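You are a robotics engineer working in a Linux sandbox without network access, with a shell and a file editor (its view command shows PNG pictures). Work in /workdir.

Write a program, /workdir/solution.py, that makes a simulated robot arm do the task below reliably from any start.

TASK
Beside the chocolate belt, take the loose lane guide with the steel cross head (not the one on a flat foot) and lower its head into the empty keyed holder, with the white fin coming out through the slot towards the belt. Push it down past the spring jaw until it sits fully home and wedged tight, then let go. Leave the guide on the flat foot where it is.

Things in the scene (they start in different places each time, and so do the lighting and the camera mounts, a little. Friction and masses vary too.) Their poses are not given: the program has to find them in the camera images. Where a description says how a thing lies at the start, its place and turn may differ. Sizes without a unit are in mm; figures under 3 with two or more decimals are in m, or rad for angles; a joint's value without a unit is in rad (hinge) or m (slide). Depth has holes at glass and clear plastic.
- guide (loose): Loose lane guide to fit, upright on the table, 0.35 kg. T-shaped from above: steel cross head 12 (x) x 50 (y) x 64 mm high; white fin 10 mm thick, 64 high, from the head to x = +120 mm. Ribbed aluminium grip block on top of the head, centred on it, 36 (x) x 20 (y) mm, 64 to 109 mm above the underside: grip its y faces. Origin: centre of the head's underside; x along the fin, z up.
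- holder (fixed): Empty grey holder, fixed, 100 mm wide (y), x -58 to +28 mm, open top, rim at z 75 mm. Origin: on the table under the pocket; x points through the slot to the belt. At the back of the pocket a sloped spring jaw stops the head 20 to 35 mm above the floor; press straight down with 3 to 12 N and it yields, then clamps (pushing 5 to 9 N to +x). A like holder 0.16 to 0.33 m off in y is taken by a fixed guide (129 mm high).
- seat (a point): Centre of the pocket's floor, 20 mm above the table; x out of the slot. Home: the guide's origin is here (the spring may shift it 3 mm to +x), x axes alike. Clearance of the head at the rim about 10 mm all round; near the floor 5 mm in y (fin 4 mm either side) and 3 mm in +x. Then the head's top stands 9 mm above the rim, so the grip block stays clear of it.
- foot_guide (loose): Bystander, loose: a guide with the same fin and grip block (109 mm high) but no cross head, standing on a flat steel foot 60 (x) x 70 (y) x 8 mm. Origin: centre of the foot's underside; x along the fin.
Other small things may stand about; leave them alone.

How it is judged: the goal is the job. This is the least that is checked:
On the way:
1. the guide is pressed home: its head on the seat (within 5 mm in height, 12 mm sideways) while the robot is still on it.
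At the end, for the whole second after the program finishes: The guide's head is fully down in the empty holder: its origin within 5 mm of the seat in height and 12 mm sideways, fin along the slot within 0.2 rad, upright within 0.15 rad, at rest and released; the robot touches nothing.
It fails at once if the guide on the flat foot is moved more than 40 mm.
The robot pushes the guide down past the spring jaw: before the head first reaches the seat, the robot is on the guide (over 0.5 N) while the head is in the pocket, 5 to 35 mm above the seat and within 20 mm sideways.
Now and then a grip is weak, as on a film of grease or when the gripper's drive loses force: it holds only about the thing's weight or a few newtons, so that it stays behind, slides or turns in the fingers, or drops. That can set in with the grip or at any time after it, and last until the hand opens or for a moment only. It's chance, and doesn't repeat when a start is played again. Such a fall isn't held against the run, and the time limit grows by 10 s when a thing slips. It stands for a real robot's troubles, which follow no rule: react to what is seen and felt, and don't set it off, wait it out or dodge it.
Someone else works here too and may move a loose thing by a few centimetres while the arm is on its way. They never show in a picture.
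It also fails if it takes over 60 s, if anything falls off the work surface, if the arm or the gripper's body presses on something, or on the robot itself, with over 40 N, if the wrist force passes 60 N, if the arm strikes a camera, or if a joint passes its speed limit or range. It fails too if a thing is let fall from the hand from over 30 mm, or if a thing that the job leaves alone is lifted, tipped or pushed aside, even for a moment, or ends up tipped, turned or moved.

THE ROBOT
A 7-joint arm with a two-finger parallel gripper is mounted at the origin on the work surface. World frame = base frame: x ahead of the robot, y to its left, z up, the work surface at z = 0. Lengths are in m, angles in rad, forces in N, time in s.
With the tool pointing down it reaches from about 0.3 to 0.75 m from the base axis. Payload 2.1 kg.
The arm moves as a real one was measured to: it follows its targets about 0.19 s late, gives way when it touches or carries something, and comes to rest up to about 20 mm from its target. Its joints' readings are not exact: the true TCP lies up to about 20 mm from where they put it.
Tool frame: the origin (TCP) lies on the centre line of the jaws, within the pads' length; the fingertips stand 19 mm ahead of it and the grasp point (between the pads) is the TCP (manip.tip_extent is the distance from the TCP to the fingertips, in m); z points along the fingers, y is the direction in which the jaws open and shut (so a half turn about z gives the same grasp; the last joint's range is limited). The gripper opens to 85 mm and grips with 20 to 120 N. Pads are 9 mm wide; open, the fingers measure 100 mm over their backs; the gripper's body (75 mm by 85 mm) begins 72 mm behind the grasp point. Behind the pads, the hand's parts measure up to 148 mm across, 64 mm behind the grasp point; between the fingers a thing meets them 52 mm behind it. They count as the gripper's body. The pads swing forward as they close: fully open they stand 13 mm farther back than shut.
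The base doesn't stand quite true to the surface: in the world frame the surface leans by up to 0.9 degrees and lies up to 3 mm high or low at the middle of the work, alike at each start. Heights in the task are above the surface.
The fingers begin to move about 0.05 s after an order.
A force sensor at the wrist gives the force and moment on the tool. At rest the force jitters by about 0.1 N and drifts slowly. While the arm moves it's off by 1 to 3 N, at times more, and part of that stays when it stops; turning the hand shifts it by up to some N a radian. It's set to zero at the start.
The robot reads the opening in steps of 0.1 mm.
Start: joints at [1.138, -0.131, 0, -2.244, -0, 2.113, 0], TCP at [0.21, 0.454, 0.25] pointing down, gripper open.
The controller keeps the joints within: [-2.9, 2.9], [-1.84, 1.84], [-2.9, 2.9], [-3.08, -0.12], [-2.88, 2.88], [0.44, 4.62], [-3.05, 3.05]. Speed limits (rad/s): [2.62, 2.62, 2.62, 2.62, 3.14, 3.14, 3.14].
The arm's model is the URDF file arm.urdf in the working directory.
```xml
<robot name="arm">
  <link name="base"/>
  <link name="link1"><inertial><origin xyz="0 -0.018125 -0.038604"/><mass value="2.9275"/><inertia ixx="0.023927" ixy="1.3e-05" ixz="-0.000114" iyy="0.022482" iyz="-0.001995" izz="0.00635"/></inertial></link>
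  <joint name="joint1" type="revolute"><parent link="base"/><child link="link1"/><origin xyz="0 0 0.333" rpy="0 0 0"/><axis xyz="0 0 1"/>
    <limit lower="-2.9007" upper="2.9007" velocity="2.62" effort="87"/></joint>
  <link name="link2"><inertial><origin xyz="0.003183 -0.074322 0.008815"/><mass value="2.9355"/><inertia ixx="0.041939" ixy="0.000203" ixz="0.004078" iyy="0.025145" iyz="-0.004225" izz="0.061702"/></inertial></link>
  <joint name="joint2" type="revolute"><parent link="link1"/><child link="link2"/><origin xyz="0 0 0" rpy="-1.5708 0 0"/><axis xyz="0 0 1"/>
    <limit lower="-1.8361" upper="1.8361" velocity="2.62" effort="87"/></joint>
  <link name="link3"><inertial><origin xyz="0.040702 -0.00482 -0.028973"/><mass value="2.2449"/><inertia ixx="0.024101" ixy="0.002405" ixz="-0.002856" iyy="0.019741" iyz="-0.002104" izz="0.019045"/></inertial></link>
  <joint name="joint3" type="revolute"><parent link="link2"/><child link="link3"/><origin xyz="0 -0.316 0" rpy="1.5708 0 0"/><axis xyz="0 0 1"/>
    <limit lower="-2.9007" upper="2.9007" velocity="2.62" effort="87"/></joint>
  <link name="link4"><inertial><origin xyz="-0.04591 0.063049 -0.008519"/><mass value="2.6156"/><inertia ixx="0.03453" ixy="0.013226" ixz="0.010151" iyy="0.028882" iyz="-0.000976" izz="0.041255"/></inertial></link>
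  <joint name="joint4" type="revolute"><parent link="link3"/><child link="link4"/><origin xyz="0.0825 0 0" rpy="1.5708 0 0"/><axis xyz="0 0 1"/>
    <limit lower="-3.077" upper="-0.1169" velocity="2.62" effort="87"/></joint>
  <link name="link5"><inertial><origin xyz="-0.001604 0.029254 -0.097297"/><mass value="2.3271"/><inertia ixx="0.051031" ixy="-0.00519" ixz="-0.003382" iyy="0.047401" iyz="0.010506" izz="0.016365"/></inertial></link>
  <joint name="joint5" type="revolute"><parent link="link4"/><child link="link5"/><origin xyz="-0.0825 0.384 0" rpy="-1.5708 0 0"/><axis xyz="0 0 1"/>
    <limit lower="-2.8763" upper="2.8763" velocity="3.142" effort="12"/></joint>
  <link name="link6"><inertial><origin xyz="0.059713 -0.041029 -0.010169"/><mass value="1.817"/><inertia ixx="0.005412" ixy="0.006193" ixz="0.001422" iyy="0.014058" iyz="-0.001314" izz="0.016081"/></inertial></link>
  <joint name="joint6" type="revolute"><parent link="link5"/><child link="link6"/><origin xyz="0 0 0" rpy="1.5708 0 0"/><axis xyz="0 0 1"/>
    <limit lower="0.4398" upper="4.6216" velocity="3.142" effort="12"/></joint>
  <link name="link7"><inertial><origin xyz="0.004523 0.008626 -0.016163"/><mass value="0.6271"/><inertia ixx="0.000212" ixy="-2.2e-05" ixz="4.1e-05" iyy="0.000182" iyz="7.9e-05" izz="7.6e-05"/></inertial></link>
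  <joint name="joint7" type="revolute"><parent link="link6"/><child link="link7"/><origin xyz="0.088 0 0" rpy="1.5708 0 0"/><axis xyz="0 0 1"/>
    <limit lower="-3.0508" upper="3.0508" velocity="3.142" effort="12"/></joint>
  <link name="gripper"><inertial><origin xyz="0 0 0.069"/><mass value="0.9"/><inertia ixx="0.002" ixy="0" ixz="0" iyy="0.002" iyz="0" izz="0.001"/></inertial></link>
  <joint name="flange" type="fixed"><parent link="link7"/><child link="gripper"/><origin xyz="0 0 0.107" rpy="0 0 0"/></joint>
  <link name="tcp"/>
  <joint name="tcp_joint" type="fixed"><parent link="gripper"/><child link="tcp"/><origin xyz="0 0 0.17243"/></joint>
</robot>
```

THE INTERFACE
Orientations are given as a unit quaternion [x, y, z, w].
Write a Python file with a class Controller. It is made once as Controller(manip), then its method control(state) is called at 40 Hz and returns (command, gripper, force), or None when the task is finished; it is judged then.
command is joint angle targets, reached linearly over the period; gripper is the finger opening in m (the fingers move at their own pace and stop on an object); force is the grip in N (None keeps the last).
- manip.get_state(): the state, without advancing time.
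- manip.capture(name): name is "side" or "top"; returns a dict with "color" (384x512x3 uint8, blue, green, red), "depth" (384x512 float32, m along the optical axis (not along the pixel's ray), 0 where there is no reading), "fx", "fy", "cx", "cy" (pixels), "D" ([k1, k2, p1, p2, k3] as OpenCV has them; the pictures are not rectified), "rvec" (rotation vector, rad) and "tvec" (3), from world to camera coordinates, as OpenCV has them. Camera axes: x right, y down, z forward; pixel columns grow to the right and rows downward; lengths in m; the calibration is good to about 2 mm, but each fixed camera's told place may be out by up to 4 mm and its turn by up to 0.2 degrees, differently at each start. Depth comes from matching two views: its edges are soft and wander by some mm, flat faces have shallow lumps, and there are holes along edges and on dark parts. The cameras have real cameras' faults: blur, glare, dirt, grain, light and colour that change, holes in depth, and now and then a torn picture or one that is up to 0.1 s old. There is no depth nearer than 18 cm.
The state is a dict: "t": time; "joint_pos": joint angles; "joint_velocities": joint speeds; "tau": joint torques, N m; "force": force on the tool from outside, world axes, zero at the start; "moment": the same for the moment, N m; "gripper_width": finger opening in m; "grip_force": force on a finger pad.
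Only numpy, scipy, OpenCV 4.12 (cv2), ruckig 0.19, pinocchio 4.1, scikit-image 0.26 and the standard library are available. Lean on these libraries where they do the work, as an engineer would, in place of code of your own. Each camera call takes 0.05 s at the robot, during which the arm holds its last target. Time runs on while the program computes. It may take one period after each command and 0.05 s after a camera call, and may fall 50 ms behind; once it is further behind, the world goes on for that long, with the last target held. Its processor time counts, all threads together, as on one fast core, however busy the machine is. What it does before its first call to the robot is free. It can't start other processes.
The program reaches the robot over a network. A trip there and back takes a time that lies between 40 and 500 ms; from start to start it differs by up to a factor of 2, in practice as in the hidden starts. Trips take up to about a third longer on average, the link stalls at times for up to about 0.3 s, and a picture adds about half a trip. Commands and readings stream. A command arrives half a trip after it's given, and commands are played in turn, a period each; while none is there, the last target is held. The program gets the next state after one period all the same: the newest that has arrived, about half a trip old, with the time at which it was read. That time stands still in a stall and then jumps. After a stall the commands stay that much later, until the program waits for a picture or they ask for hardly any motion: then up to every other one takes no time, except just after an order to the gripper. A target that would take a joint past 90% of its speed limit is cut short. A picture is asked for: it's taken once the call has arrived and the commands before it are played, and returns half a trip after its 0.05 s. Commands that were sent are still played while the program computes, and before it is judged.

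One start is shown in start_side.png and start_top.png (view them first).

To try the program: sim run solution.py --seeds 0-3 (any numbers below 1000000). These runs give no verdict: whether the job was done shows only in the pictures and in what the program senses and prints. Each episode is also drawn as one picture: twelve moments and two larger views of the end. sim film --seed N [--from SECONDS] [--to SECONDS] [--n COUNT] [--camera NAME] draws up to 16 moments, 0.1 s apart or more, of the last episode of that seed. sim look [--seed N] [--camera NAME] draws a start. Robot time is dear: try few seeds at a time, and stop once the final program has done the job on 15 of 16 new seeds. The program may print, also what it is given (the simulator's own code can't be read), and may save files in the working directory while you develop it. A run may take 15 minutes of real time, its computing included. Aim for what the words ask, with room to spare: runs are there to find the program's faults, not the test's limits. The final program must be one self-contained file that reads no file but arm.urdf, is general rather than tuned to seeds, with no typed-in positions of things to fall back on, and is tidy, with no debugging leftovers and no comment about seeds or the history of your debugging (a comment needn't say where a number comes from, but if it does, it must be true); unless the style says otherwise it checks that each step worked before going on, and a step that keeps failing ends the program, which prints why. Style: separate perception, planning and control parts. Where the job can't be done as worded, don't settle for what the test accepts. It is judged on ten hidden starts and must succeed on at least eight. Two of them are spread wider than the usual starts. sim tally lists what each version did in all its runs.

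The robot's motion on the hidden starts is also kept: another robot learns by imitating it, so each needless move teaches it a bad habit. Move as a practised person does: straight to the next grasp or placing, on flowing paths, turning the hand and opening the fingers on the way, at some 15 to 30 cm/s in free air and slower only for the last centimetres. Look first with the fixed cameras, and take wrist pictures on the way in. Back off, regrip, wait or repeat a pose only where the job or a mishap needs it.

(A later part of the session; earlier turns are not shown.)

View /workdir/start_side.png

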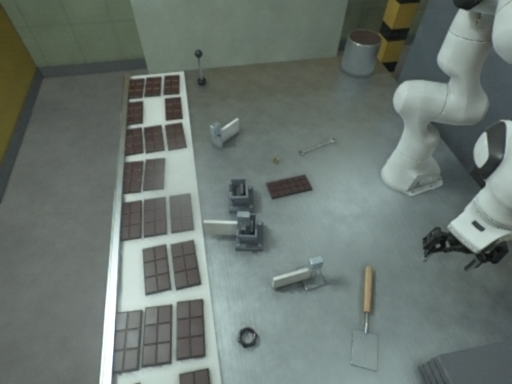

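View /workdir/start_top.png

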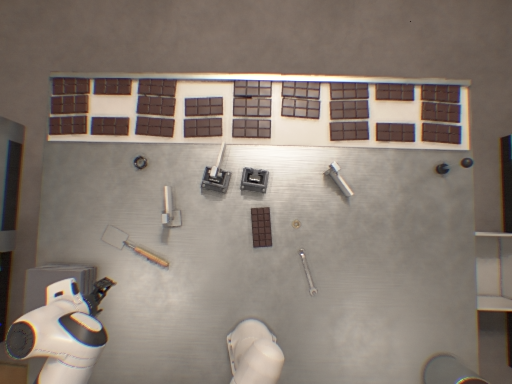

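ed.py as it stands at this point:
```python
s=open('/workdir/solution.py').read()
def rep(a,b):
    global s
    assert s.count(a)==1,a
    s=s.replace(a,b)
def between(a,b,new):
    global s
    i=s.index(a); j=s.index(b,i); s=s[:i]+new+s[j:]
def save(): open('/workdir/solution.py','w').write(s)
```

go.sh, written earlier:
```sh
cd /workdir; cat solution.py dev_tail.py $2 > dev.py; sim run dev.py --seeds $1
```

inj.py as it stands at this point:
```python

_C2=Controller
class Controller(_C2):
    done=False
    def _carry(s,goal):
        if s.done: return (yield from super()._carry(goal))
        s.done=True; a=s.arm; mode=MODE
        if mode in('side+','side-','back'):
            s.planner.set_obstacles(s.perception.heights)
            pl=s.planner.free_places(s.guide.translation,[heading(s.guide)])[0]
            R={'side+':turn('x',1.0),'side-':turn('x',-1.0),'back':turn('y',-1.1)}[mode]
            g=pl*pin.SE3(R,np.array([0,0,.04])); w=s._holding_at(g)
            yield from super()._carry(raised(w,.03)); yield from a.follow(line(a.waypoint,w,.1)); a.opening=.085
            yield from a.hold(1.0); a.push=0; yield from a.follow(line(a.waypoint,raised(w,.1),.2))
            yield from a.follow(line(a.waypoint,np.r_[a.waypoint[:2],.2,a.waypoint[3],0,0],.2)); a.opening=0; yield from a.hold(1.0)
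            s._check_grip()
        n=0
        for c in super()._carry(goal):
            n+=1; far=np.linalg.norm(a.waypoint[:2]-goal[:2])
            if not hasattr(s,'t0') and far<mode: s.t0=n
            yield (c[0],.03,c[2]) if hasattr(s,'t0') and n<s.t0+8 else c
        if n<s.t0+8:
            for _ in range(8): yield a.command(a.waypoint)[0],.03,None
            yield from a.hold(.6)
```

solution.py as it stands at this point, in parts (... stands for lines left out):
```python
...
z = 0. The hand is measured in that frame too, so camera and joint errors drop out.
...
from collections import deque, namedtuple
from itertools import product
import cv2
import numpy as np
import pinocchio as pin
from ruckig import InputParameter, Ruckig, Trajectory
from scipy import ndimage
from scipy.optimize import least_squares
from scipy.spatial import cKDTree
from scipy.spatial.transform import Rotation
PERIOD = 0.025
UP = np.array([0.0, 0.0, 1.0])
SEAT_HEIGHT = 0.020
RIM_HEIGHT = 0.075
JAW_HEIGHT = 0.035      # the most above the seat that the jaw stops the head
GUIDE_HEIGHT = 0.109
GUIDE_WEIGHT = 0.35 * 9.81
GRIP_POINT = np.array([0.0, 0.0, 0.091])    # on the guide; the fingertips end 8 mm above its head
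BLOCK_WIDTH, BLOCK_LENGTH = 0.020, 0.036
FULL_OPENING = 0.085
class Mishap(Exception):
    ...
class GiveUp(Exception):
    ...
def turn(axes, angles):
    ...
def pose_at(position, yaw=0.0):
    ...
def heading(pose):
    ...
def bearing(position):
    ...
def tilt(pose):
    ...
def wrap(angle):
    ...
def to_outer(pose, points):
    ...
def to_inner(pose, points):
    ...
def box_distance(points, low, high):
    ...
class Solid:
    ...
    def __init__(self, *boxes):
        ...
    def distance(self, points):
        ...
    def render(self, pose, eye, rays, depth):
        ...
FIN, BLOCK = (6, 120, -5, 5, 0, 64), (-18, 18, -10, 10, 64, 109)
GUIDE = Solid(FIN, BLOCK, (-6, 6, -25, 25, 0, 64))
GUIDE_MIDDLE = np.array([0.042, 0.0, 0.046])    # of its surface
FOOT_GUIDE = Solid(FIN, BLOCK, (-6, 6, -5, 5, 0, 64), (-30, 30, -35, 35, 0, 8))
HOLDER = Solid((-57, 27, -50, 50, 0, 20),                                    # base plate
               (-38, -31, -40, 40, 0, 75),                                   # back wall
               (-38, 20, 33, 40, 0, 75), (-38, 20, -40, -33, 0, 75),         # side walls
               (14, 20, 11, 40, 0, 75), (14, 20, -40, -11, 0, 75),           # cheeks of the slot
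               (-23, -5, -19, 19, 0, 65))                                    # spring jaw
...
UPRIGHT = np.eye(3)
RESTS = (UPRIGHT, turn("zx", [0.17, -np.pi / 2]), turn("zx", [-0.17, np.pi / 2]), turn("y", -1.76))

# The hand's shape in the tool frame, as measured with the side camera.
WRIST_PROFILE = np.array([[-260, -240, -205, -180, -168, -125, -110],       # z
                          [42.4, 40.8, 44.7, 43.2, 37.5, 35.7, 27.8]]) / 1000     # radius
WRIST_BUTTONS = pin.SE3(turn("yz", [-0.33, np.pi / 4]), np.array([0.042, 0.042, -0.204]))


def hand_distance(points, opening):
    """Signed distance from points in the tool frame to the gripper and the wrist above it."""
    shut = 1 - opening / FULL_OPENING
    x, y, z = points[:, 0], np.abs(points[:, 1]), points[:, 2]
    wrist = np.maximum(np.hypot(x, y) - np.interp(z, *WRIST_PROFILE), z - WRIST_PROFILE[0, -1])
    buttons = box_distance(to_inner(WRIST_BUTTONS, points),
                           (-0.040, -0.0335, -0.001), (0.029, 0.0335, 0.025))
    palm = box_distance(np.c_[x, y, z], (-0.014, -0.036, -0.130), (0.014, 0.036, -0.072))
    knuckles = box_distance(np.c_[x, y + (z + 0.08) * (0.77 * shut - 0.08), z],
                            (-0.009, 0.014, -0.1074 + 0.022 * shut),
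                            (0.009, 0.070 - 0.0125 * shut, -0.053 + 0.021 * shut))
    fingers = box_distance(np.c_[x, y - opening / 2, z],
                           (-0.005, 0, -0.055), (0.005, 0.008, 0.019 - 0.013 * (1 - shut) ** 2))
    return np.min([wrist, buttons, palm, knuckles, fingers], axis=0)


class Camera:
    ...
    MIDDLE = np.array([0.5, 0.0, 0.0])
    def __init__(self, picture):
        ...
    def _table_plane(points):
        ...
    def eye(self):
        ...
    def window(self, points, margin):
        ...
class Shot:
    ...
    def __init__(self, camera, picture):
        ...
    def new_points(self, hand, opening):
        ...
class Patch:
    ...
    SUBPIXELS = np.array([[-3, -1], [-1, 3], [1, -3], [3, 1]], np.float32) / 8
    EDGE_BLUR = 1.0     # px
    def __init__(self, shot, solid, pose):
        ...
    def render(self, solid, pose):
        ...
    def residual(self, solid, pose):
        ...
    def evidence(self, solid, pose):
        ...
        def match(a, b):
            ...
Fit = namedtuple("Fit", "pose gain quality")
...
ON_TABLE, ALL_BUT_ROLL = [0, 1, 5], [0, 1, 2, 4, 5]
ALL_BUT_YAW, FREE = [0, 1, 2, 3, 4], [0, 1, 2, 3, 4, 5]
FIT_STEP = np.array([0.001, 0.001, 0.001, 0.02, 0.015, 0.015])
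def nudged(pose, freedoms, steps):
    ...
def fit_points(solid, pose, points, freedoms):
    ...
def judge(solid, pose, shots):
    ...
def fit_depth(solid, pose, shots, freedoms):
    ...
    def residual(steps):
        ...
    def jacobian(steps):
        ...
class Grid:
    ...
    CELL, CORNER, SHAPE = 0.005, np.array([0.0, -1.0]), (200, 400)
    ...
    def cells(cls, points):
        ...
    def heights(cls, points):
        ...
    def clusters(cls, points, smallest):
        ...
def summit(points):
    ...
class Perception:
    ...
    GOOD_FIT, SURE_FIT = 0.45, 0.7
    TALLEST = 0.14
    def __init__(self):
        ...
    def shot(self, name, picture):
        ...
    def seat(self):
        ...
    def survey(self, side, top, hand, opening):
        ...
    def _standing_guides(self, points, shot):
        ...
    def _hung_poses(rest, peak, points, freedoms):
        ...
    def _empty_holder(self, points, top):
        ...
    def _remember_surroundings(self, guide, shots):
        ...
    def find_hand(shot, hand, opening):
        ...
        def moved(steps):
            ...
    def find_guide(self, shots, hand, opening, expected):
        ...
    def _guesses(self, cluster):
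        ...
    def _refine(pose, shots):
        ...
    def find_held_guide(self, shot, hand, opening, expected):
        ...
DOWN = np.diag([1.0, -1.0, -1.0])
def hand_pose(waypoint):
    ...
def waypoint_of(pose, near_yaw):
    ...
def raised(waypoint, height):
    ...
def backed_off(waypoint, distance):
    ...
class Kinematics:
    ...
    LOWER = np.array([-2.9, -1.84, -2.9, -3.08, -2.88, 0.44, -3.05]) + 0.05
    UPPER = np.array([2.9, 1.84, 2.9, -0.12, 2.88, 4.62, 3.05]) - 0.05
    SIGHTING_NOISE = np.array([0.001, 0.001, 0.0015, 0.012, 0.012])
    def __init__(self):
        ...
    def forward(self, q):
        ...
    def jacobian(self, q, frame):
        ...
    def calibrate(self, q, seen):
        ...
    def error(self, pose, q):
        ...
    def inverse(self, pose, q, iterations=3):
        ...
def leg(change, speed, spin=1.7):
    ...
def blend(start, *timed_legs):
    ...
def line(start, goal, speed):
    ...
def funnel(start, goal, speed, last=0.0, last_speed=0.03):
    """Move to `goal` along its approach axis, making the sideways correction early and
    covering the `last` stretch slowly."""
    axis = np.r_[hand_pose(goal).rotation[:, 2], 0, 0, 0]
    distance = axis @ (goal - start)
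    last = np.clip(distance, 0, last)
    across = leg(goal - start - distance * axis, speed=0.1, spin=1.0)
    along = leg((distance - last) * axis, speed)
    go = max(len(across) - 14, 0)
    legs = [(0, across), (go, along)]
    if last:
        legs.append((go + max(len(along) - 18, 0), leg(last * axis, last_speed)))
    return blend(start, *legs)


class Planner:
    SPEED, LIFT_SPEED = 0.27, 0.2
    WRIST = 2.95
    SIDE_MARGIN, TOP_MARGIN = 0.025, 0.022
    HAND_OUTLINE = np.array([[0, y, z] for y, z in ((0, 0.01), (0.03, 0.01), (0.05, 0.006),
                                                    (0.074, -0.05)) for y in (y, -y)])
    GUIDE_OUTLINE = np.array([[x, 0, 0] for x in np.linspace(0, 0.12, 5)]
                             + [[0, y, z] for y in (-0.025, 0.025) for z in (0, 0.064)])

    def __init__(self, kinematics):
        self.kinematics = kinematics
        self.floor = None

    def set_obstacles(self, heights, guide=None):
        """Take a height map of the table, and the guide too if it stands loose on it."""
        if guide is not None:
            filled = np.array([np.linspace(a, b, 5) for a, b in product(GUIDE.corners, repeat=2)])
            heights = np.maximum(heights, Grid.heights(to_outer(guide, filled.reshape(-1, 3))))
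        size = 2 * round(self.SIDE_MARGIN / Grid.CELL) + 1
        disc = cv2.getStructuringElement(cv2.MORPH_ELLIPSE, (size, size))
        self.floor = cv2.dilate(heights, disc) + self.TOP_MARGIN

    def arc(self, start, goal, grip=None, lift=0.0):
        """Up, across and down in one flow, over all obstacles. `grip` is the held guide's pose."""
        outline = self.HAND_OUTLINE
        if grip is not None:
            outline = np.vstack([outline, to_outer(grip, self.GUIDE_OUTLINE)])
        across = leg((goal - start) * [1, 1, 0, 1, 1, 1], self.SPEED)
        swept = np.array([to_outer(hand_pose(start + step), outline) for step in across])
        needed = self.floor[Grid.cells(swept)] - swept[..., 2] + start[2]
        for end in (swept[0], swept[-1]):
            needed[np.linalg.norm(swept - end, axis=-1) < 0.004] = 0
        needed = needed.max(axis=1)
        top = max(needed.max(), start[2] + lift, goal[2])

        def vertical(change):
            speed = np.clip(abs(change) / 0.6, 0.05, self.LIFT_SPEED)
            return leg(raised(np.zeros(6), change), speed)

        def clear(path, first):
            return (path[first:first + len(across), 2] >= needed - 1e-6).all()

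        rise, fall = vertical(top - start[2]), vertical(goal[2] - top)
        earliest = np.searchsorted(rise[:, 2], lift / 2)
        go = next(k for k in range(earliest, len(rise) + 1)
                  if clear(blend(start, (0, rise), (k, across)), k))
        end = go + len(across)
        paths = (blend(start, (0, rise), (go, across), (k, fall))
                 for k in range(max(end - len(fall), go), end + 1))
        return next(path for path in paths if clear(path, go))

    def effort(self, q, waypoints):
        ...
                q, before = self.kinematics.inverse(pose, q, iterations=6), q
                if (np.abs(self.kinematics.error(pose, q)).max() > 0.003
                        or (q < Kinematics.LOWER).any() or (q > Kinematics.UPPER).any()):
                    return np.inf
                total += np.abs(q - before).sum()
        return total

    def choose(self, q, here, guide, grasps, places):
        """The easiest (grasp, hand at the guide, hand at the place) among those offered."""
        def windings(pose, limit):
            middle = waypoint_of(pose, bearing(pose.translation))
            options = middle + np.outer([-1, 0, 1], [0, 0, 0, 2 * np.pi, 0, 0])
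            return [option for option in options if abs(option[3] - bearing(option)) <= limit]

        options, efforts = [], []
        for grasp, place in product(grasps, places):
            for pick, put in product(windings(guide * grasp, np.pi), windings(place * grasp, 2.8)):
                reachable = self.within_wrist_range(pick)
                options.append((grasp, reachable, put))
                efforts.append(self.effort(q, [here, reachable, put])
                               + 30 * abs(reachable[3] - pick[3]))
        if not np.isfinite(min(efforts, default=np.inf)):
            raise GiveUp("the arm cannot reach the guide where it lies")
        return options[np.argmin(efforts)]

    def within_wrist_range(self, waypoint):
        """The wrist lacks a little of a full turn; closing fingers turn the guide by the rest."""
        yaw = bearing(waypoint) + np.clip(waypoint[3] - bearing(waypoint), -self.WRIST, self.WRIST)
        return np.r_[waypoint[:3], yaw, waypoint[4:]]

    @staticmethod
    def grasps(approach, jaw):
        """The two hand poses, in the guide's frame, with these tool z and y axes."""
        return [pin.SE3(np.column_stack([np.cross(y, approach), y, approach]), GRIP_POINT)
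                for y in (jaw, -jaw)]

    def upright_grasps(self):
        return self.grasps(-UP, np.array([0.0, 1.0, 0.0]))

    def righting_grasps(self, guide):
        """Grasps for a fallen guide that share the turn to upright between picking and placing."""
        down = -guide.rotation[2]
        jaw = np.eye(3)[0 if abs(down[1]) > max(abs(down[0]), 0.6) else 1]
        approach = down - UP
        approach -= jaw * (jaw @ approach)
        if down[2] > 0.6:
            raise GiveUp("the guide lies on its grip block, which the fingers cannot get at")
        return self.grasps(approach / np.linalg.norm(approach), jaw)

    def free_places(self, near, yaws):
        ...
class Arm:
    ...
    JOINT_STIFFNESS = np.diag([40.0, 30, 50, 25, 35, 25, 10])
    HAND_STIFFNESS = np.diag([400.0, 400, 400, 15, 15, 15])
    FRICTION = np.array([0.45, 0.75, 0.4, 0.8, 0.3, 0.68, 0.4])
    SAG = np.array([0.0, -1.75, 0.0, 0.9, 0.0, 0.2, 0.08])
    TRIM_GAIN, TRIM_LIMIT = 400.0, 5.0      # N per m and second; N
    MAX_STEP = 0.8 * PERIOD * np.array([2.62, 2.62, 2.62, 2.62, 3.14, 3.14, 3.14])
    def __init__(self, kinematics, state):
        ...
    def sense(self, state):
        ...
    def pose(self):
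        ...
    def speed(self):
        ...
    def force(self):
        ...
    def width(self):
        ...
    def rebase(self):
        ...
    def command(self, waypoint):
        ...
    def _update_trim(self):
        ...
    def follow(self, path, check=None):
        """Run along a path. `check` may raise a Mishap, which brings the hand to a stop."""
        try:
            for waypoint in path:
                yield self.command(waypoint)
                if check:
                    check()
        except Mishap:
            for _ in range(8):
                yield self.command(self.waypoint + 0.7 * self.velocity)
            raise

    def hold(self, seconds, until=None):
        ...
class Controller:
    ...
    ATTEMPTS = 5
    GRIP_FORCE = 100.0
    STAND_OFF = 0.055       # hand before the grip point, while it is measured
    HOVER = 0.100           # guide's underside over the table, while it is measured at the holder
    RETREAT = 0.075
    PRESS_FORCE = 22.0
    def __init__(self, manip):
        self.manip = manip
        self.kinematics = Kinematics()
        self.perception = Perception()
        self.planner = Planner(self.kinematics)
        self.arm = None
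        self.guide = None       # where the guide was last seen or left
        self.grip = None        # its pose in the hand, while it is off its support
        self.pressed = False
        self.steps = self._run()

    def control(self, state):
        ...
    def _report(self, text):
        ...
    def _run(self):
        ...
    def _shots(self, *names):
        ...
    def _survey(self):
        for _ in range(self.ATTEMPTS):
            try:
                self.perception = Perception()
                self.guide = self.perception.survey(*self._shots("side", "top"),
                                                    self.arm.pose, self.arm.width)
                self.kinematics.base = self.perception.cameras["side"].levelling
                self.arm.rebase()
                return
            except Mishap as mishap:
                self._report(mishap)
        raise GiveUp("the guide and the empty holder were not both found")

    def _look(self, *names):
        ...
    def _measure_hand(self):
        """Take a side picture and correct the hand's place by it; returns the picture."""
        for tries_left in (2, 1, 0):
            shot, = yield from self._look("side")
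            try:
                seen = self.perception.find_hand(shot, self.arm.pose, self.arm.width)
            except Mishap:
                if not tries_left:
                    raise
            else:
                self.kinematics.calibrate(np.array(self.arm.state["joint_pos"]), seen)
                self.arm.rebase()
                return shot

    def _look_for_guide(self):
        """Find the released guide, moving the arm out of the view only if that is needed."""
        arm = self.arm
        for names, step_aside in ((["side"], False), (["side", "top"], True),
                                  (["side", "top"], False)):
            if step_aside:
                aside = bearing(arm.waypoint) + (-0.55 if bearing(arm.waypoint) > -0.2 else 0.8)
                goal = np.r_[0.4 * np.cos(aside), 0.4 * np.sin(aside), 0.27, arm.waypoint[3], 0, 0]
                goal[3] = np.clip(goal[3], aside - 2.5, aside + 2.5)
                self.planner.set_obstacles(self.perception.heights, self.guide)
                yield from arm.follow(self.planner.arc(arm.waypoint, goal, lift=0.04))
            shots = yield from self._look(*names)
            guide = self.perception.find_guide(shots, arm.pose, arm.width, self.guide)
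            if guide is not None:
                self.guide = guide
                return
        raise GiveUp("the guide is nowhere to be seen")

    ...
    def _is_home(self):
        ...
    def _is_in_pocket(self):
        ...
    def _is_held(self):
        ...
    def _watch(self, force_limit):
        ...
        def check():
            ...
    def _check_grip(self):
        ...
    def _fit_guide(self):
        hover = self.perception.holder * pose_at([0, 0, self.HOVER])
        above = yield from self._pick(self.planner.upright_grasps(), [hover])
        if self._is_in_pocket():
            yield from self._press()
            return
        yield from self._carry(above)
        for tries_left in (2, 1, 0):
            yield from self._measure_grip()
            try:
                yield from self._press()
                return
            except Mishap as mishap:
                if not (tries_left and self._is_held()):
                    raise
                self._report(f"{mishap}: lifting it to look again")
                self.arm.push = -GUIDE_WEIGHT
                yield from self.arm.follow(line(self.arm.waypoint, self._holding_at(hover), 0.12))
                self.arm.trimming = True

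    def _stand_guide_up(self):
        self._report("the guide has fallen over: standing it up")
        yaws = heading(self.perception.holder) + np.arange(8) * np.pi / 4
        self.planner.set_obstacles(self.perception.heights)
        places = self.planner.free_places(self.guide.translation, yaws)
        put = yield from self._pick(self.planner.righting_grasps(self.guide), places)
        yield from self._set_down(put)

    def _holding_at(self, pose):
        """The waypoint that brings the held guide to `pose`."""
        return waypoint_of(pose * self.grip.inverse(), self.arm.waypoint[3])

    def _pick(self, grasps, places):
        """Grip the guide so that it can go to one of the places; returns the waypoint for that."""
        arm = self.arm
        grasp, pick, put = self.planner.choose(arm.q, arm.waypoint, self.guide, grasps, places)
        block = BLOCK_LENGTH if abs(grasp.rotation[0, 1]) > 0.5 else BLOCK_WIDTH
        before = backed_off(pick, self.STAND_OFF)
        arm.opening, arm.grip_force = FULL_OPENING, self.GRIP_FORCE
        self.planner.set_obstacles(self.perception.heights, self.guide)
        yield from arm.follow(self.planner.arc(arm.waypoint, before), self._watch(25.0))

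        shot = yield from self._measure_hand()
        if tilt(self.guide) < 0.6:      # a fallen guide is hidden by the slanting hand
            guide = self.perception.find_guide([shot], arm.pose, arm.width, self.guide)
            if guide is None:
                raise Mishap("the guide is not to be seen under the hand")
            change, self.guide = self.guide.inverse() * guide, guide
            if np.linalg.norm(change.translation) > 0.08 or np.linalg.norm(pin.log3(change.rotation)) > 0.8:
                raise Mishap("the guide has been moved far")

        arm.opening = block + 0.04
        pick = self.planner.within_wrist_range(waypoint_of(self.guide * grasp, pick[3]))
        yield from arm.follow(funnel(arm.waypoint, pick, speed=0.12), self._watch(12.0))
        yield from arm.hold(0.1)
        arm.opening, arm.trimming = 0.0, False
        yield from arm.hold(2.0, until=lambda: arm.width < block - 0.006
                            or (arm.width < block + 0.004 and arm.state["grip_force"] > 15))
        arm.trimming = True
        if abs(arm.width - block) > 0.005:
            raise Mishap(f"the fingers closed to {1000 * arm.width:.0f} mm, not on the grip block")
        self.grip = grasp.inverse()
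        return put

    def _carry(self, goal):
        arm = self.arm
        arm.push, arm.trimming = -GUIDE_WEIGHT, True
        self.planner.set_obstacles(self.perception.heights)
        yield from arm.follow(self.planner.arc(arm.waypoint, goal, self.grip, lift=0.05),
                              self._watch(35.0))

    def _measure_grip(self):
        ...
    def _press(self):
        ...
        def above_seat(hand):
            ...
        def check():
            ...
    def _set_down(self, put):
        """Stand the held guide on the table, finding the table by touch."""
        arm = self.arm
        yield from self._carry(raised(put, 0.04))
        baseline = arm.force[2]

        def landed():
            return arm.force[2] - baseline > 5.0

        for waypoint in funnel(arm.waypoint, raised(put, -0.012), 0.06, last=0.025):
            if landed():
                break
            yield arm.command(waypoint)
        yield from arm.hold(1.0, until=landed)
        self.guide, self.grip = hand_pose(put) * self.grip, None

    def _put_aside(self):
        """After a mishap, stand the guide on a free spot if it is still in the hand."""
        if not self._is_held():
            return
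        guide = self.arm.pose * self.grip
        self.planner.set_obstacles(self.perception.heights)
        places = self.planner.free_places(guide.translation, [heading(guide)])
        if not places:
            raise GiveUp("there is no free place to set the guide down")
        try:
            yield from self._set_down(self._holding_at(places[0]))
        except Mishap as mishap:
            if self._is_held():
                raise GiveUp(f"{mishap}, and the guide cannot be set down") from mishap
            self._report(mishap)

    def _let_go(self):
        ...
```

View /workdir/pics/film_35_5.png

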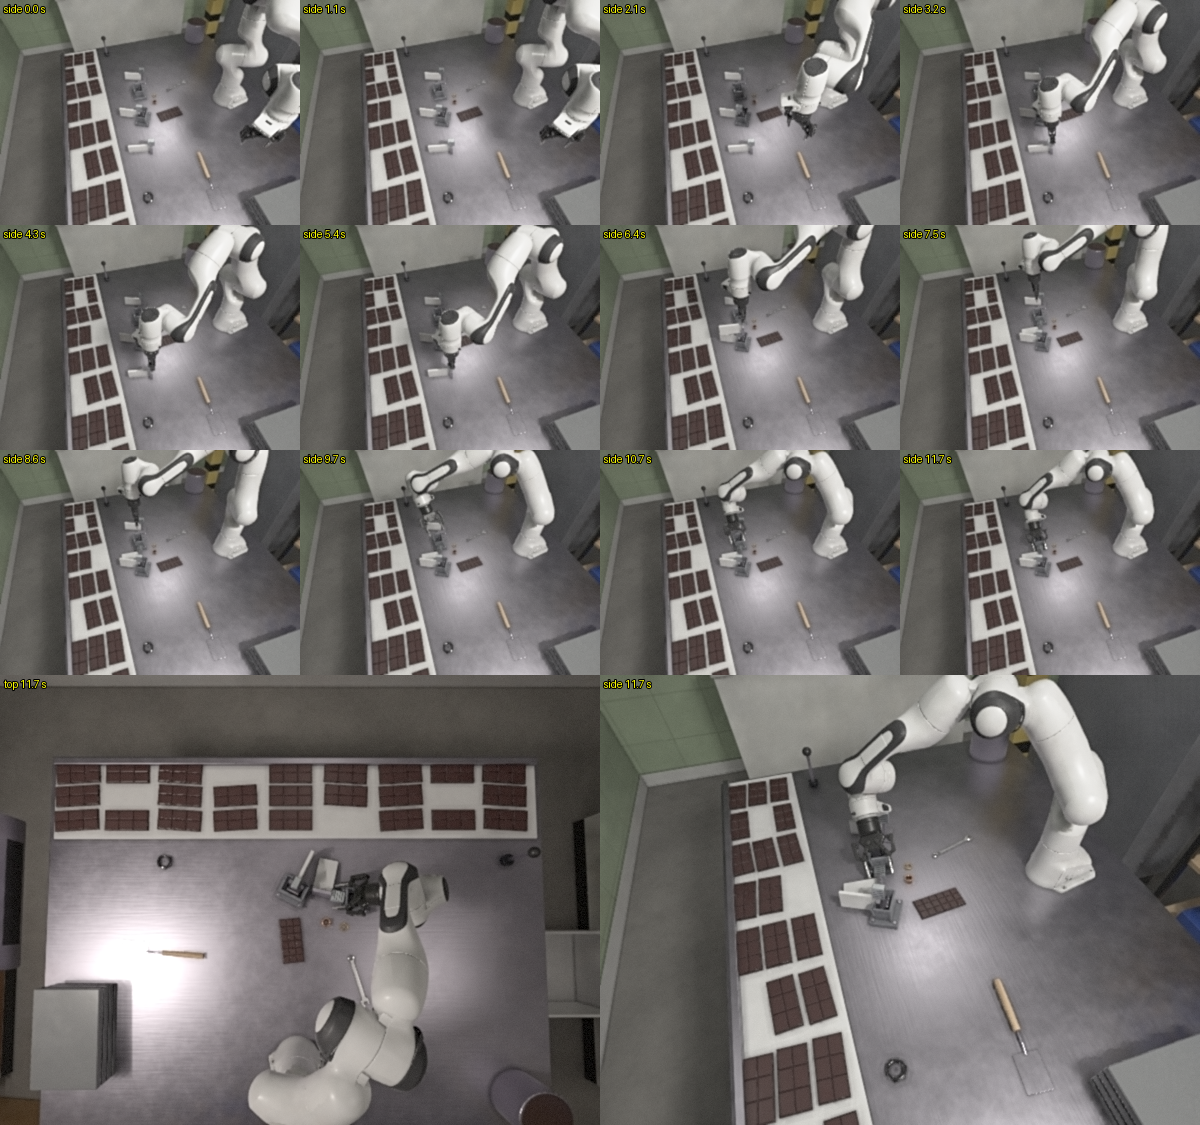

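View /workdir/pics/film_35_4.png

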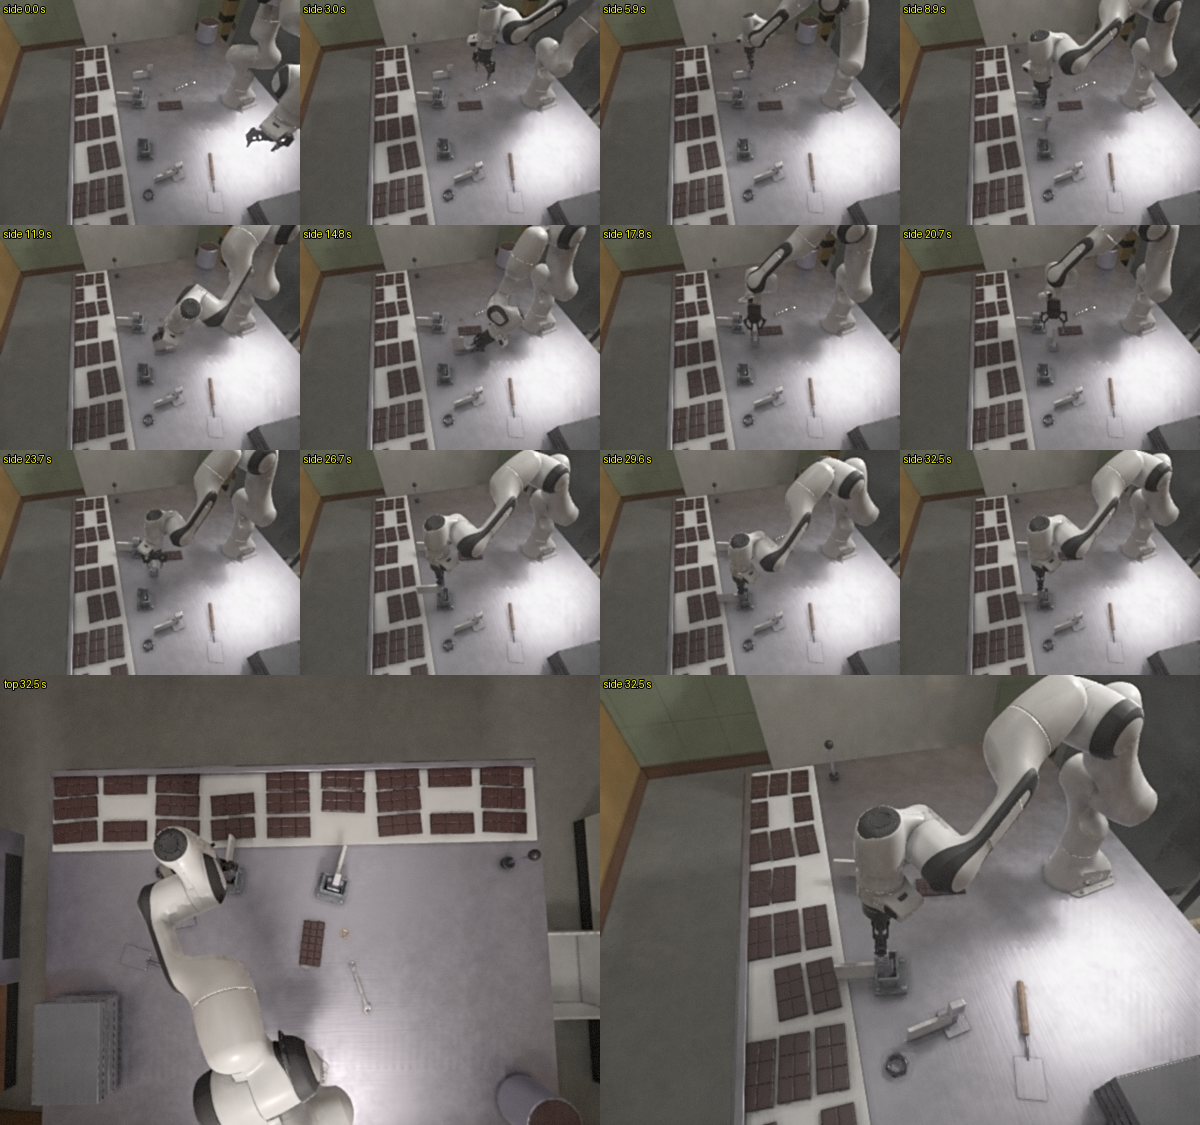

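```bash
cd /workdir; export OMP_NUM_THREADS=1 OPENBLAS_NUM_THREADS=1; python3 - <<'E'
from ed import *
between("    HAND_OUTLINE =","    def arc(",'''    HAND_OUTLINE = np.array(
        [[0, side * y, z] for y, z in ((0.01, 0.01), (0.045, 0.006), (0.07, -0.052), (0.07, -0.1))
         for side in (-1, 1)]
        + [[radius * np.cos(angle), radius * np.sin(angle), z] for angle in np.arange(8) * np.pi / 4
           for radius, z in ((0.02, -0.07), (0.037, -0.115), (0.045, -0.17), (0.085, -0.19))])
    GUIDE_OUTLINE = np.array([[x, 0, z] for x in np.linspace(0, 0.12, 7) for z in (0, 0.032, 0.064)]
                             + [[0, y, z] for y in (-0.025, 0.025) for z in (0, 0.064)]
                             + [[x, 0, z] for x in (-0.018, 0.018) for z in (0.085, 0.109)])

    def __init__(self, kinematics, heights):
        """`heights` maps all that stands on the table, except the guide."""
        self.kinematics = kinematics
        self.heights = heights
        self.snug = self._widened(heights, 0.005)
        self.room = ndimage.distance_transform_edt(heights < 0.04) * Grid.CELL

    @staticmethod
    def _widened(heights, margin):
        size = 2 * round(margin / Grid.CELL) + 1
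        return cv2.dilate(heights, cv2.getStructuringElement(cv2.MORPH_ELLIPSE, (size, size)))

''')
between("    def arc(","        across = leg((goal",'''    def arc(self, start, goal, loose=None, grip=None, lift=0.0):
        """Up, across and down in one flow, over all obstacles.
        The guide is either `loose` at a pose in the scene, or held with `grip`."""
        heights, outline = self.heights, self.HAND_OUTLINE
        if grip is None:
            heights = np.maximum(heights, Grid.heights(to_outer(loose, self.GUIDE_OUTLINE)))
        else:
            outline = np.vstack([outline, to_outer(grip, self.GUIDE_OUTLINE)])
        floor = self._widened(heights, self.SIDE_MARGIN) + self.TOP_MARGIN
        slanted = np.abs(np.r_[start[4:], goal[4:]]).max() > 0.25
''')
rep("[1, 1, 0, 1, 1, 1], self.SPEED)","[1, 1, 0, 1, 1, 1], self.SPEED, 1.0 if slanted else 1.7)")
rep("needed = self.floor[","needed = floor[")
rep('''    def choose(self, q, here, guide, grasps, places):
        """The easiest (grasp, hand at the guide, hand at the place) among those offered."""
''','''    def has_room(self, waypoint):
        """Whether the hand fits there. The fingers feel their way, so they may come closer."""
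        points = np.vstack([to_outer(hand_pose(backed_off(waypoint, distance)), self.HAND_OUTLINE)
                            for distance in (0, 0.02, 0.04, 0.06)])
        slack = np.tile(np.where(self.HAND_OUTLINE[:, 2] > 0, 0.015, 0.0), 4)
        return (points[:, 2] + slack > self.snug[Grid.cells(points)]).all()

    def choose(self, q, here, guide, grasps, places):
        """The easiest way to take the guide to one of the places, or None if there is none."""
''')
between("            return [option for option in options if abs","    def within_wrist_range",'''            return [option for option in options
                    if abs(option[3] - bearing(option)) <= limit and self.has_room(option)]

        best, least = None, np.inf
        for grasp, place in product(grasps, places):
            for pick, put in product(windings(guide * grasp, np.pi), windings(place * grasp, 2.8)):
                reachable = self.within_wrist_range(pick)
                effort = self.effort(q, [here, reachable, put]) + 30 * abs(reachable[3] - pick[3])
                if effort < least:
                    best, least = Transfer(grasp, reachable, put), effort
        return best

''')
rep("class Planner:",'''Transfer = namedtuple("Transfer", "grasp pick put")     # hand on the guide, and its two waypoints


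class Planner:''')
between("    def righting_grasps","# =====",'''    def fallen_grasps(self, guide, slant):
        """Grasps for a fallen guide: from above, or with `slant` = 1 leaning half-way to its top,
        which shares the turn to upright between picking and placing."""
        down = -guide.rotation[2]
        if down[2] > 0.7:
            return []
        jaw = np.eye(3)[0 if abs(down[1]) > max(abs(down[0]), 0.6) else 1]
        approach = down - slant * UP
        approach -= jaw * (jaw @ approach)
        return self.grasps(approach / np.linalg.norm(approach), jaw)

    def free_places(self, near, rest, yaws, room):
        """For each yaw, the pose closest to `near` where the guide can rest on the bare table,
        with its grip block at least `room` from anything tall."""
        offsets = np.array(list(product(np.arange(-0.3, 0.31, 0.02), repeat=2)))
        spots = np.c_[near[:2] + offsets[np.argsort(np.hypot(*offsets.T))], np.zeros(len(offsets))]
        radius = np.hypot(spots[:, 0], spots[:, 1])
        spots = spots[(radius > 0.42) & (radius < 0.68) & (np.abs(spots[:, 1]) < 0.48)
                      & (spots[:, 0] > 0.33) & (self.room[Grid.cells(spots)] > room)]
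        taken = self._widened(self.heights, self.SIDE_MARGIN) > 0
        places = []
        for yaw in yaws:
            rotation = turn("z", yaw) @ rest
            origin = np.r_[-(rotation @ GRIP_POINT)[:2], -(GUIDE.corners @ rotation[2]).min()]
            footprints = (spots + origin)[:, None] + self.GUIDE_OUTLINE @ rotation.T
            free = spots[~taken[Grid.cells(footprints)].any(axis=1)]
            places += [pin.SE3(rotation, spot + origin) for spot in free[:1]]
        return places


''')
rep('''            for waypoint in path:
                yield self.command(waypoint)
                if check:
                    check()
''','''            for waypoint in path:
                turning = np.abs(self.kinematics.inverse(hand_pose(waypoint), self.q) - self.q)
                periods = int(np.max(turning / (0.75 * self.MAX_STEP))) + 1
                for step in np.linspace(self.waypoint, waypoint, periods + 1)[1:]:
                    yield self.command(step)
                if check:
                    check()
''')
rep('''"""Run along a path. `check` may raise a Mishap, which brings the hand to a stop."""''','''"""Run along a path, more slowly wherever a joint would race.
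        `check` may raise a Mishap, which brings the hand to a stop."""''')
rep("        self.planner = Planner(self.kinematics)\n","        self.planner = None\n")
rep("                self.arm.rebase()\n                return\n","                self.arm.rebase()\n                self.planner = Planner(self.kinematics, self.perception.heights)\n                return\n")
rep('''                self.planner.set_obstacles(self.perception.heights, self.guide)
                yield from arm.follow(self.planner.arc(arm.waypoint, goal, lift=0.04))''','''                yield from arm.follow(self.planner.arc(arm.waypoint, goal, self.guide, lift=0.04))''')
rep('''        above = yield from self._pick(self.planner.upright_grasps(), [hover])
''','''        transfer = self._plan(self.planner.upright_grasps(), [hover])
        yield from self._pick(transfer)
''')
rep("self._carry(above)","self._carry(transfer.put)")
between("    def _stand_guide_up","    def _holding_at",'''    def _stand_guide_up(self):
        """Stand a fallen guide up or, if the hand has no room for that, lay it in the open."""
        planner, guide = self.planner, self.guide
        yaws = np.arange(8) * np.pi / 4
        transfer = self._plan(planner.fallen_grasps(guide, slant=1),
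                              planner.free_places(guide.translation, UPRIGHT, yaws, room=0.08))
        self._report("the guide has fallen over: "
                     + ("standing it up" if transfer else "moving it into the open"))
        if transfer is None:
            rest = max(RESTS[1:], key=lambda rotation: rotation[2] @ guide.rotation[2])
            transfer = self._plan(planner.fallen_grasps(guide, slant=0),
                                  planner.free_places(guide.translation, rest, yaws, room=0.14))
        yield from self._pick(transfer)
        yield from self._set_down(transfer.put)

    def _plan(self, grasps, places):
        return self.planner.choose(self.arm.q, self.arm.waypoint, self.guide, grasps, places)

''')
between("    def _pick(","        block = BLOCK_LENGTH",'''    def _pick(self, transfer):
        """Go to the guide, check its place and the hand's on the way in, and grip its block."""
        if transfer is None:
            raise GiveUp("the hand cannot get at the grip block where the guide is")
        arm = self.arm
        grasp, pick, _ = transfer
''')
rep('''        self.planner.set_obstacles(self.perception.heights, self.guide)
        yield from arm.follow(self.planner.arc(arm.waypoint, before), self._watch(25.0))''','''        yield from arm.follow(self.planner.arc(arm.waypoint, before, self.guide), self._watch(20.0))''')
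rep("        self.grip = grasp.inverse()\n        return put\n","        self.grip = grasp.inverse()\n")
rep('''        self.planner.set_obstacles(self.perception.heights)
        yield from arm.follow(self.planner.arc(arm.waypoint, goal, self.grip, lift=0.05),''','''        yield from arm.follow(self.planner.arc(arm.waypoint, goal, grip=self.grip, lift=0.05),''')
rep('''        self.planner.set_obstacles(self.perception.heights)
        places = self.planner.free_places(guide.translation, [heading(guide)])
''','''        rest = max(RESTS, key=lambda rotation: rotation[2] @ guide.rotation[2])
        yaw = heading(guide * pin.SE3(rest.T, np.zeros(3)))
        places = self.planner.free_places(guide.translation, rest, [yaw], room=0.07)
''')
rep('"""After a mishap, stand the guide on a free spot','"""After a mishap, set the guide on a free spot')
rep('"""Stand the held guide on the table,','"""Set the held guide on the table,')
rep("            rest = max(RESTS[1:], key=lambda rotation: rotation[2] @ guide.rotation[2])\n","            rest = nearest_rest(guide)\n")
rep("        rest = max(RESTS, key=lambda rotation: rotation[2] @ guide.rotation[2])\n","        rest = nearest_rest(guide)\n")
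rep("def hand_distance(",'''def nearest_rest(guide):
    return max(RESTS, key=lambda rest: rest[2] @ guide.rotation[2])


def hand_distance(''')
save()
s=open('inj.py').read()
s=s.replace("            s.planner.set_obstacles(s.perception.heights)\n","").replace("s.guide.translation,[heading(s.guide)])","s.guide.translation,UPRIGHT,[heading(s.guide)],.17)")
s=s.replace("        n=0\n","""        if mode=='turn':
            yield from super()._carry(goal); a.grip_force=20
            for _ in range(N): yield a.command(a.waypoint)[0],W,20
            a.grip_force=100; yield from a.hold(.3); return
        n=0
""")
open('inj.py','w').write(s)
E
cat > run.sh <<'E'
(echo "MODE=$2"; cat inj.py) > inj_m.py; echo "== $2"; sh go.sh $1 inj_m.py | grep -v 'find_hand\|survey'
E
sh run.sh 5,13 0.15; sh run.sh 16 "'back'"; sh run.sh 10 0.04
```

```text
== 0.15
seed 5: ran (42.36 s, 0.8 s of it while the program computed)
  peaks (forces smoothed over 0.04 s; joint_speed as a share of its limit): {'wrist_N': 21.0, 'joint_speed': 0.52}
  printed:
    [  3.5 s] find_guide rel [-1.  -0.9 -0.   0.  -0.  28.6] q[86] cpu0.01
    [  5.1 s] gripped [-1.   0.1 -1.9  3.9  3.2 -4.8] w18.6 F[0.9 0.1 0.8] q7 0.59
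    [  7.4 s] the guide slipped out of the fingers
    [  8.3 s] find_guide rel [  51.8 -271.9   29.3 1581.1  167.5   30.7] q[-94, -94, 81, 81, 76, 76] cpu0.16
    [  8.3 s] the guide has fallen over: moving it into the open
    [ 12.2 s] gripped [ 9.   3.2 -1.1  2.7  0.9 31.8] w35.3 F[ 8.2  1.1 -1.9] q7 -1.62
    [ 18.3 s] find_guide rel [ -4.7   1.5  -0.2  40.6  60.  -18.6] q[48, 53, 87, 87] cpu0.18
    [ 18.3 s] the guide has fallen over: standing it up
    [ 21.9 s] gripped [-2.1 -3.  -1.5 -8.8  7.  -5.2] w35.3 F[ 0.7 -2.2  1. ] q7 -2.44
    [ 28.4 s] find_guide rel [ 5.   1.1 -0.   0.   0.  44.8] q[83] cpu0.01
    [ 31.1 s] find_guide rel [-0.   1.1  0.   0.  -0.   3.8] q[87] cpu0.01
    [ 32.6 s] gripped [-2.7 -0.4 -2.2 -2.9  3.2  1.2] w19.3 F[-0.5 -0.6  3.3] q7 -0.34
    [ 35.7 s] find_held_guide rel [  3.4   2.7   1.1   0.1 -11.  -17.4] q[82] cpu0.03
    [ 39.0 s] press end [ 4.5  3.1 -0.1 -0.4 -6.2  2.3] F[-1.7  0.8 15. ]
    [ 41.0 s] find_guide rel [ 1.8  4.  -0.2  0.   4.  15.6] q[85] cpu0.01
    [ 41.0 s] done: the guide sits home in the holder
    log 23
seed 13: ran (32.68 s, 0.82 s of it while the program computed)
  peaks (forces smoothed over 0.04 s; joint_speed as a share of its limit): {'wrist_N': 22.77, 'joint_speed': 0.89}; upsets: ['guide was moved 32 mm at 1.7 s']
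  printed:
    [  2.7 s] find_guide rel [-32.9   5.2   0.    0.   -0.   12.3] q[79, 83, 83, 83, 83, 83] cpu0.16
    [  4.8 s] gripped [ 0.7  1.5  0.   2.2 -4.8 -2.7] w17.7 F[-0.1 -0.2  0.9] q7 -0.72
    [  6.8 s] the guide slipped out of the fingers
    [  7.8 s] find_guide rel [ -231.5  -116.4     3.9    34.2 -1346.1 -1339.6] q[-96, -96, 34, 36, 84, 84] cpu0.15
    [  7.8 s] the guide has fallen over: standing it up
    [ 13.1 s] gripped [ -4.7 -11.5   1.2 -87.6  19.7  -8.6] w18.1 F[-0.1  1.6  1.2] q7 3.07
    [ 20.6 s] find_guide rel [ 17.4   4.7   0.   -0.   -0.  101.8] q[82, 82, 82, 82, 83, 83] cpu0.15
    [ 22.7 s] find_guide rel [-0.1 -0.1  0.   0.  -0.  33.7] q[82] cpu0.01
    [ 24.3 s] gripped [-1.6  0.4 -1.5 -2.   0.8 -0.2] w19.3 F[-0.2  0.2  5.4] q7 -0.44
    [ 26.4 s] find_held_guide rel [  4.8  -0.1   1.    1.3  -4.6 -45.3] q[82] cpu0.03
    [ 29.5 s] press end [ 1.1  1.2 -0.9  1.3 -1.7 -5.1] F[-2.9  2.3 14.2]
    [ 31.3 s] find_guide rel [  1.3   1.1  -0.5   0.2 -24.6 -19.4] q[87] cpu0.02
    [ 31.3 s] done: the guide sits home in the holder
    log 22
seed 5 drawn, picture: /workdir/pics/film_41_5.png
seed 13 drawn, picture: /workdir/pics/film_41_13.png
2 run
== 'back'
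seed 16: ran (21.03 s, 0.47 s of it while the program computed)
  peaks (forces smoothed over 0.04 s; joint_speed as a share of its limit): {'wrist_N': 20.16, 'joint_speed': 0.46}; upsets: ['guide was moved 20 mm at 2.3 s']
  printed:
    [  3.5 s] find_guide rel [ 10.7 -15.8   0.    0.    0.   -5. ] q[87, 88, 88, 88, 88, 88] cpu0.14
    [  5.6 s] gripped [ 0.3  0.6 -1.9  3.5 -2.3 -2.6] w19.3 F[-1.1 -0.8  4.6] q7 -0.44
    [  6.8 s] the guide slipped out of the fingers
    [  7.8 s] find_guide rel [ 3.6  0.3  0.   0.   0.  -2.8] q[84] cpu0.01
    [  9.2 s] find_guide rel [-1.   0.1  0.   0.   0.  -9.7] q[87] cpu0.01
    [ 10.7 s] gripped [ 0.1 -1.7 -1.7  0.2 -3.6 -2.2] w19.3 F[-0.3 -0.4  2.4] q7 -0.42
    [ 14.5 s] find_held_guide rel [  5.4  -3.3   0.7  -1.  -27.7  70.5] q[77] cpu0.03
    [ 17.8 s] press end [-0.2  3.4 -0.1  3.3  4.4  5.3] F[-4.7  1.8 15.7]
    [ 19.7 s] find_guide rel [ -3.4   5.    0.5  -0.4  25.6 -32.2] q[84] cpu0.01
    [ 19.7 s] done: the guide sits home in the holder
    log 24
seed 16 drawn, picture: /workdir/pics/film_42_16.png
1 run
== 0.04
seed 10: ran (41.42 s, 0.84 s of it while the program computed)
  peaks (forces smoothed over 0.04 s; joint_speed as a share of its limit): {'wrist_N': 20.36, 'joint_speed': 0.53}
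  printed:
    [  4.2 s] find_guide rel [-0.6  0.3 -0.   0.   0.  -5.8] q[86] cpu0.00
    [  6.0 s] gripped [-1.4  0.3 -0.6  2.2  1.8 -0.8] w19.3 F[0.8 2.  3.7] q7 0.60
    [  8.7 s] the guide slipped out of the fingers
    [  9.7 s] find_guide rel [-107.8  487.7   34.  1617.1  196.8 -859.3] q[-67, 2, 83, 83] cpu0.14
    [  9.7 s] the guide has fallen over: standing it up
    [ 15.6 s] gripped [-0.3  0.3  0.6 -4.4  5.  -1.7] w34.5 F[ 0.3 -0.6  0.7] q7 -0.60
    [ 16.5 s] the guide slipped out of the fingers
    [ 17.4 s] find_guide rel [  -3.6   -1.9   -2.9   -4.  -149.2   15.5] q[60, 62, 88, 88] cpu0.18
    [ 17.4 s] the guide has fallen over: standing it up
    [ 20.6 s] gripped [ 0.4 -0.6 -0.5 -3.7 -0.9 -3.4] w34.5 F[ 0.5 -1.3  0.7] q7 -0.78
    [ 27.4 s] find_guide rel [-3.9  1.6  0.  -0.   0.   6.9] q[75] cpu0.02
    [ 30.2 s] find_guide rel [-0.2  1.2  0.   0.   0.  -1.3] q[83] cpu0.01
    [ 31.7 s] gripped [ 3.4 -0.2 -1.8 -0.  -6.5 -1.7] w18.6 F[ 0.3 -0.6  2.2] q7 -2.91
    [ 34.9 s] find_held_guide rel [-7.7  0.1  2.1  0.2 25.7 19. ] q[81] cpu0.03
    [ 38.2 s] press end [ 3.  -0.9  1.5  1.2 -5.2  2.4] F[-1.5 -0.2 15.1]
    [ 40.0 s] find_guide rel [ -2.3  -1.3  -0.9  -0.1  11.1 -12.4] q[83] cpu0.01
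    [ 40.0 s] done: the guide sits home in the holder
    log 25
seed 10 drawn, picture: /workdir/pics/film_43_10.png
1 run
```

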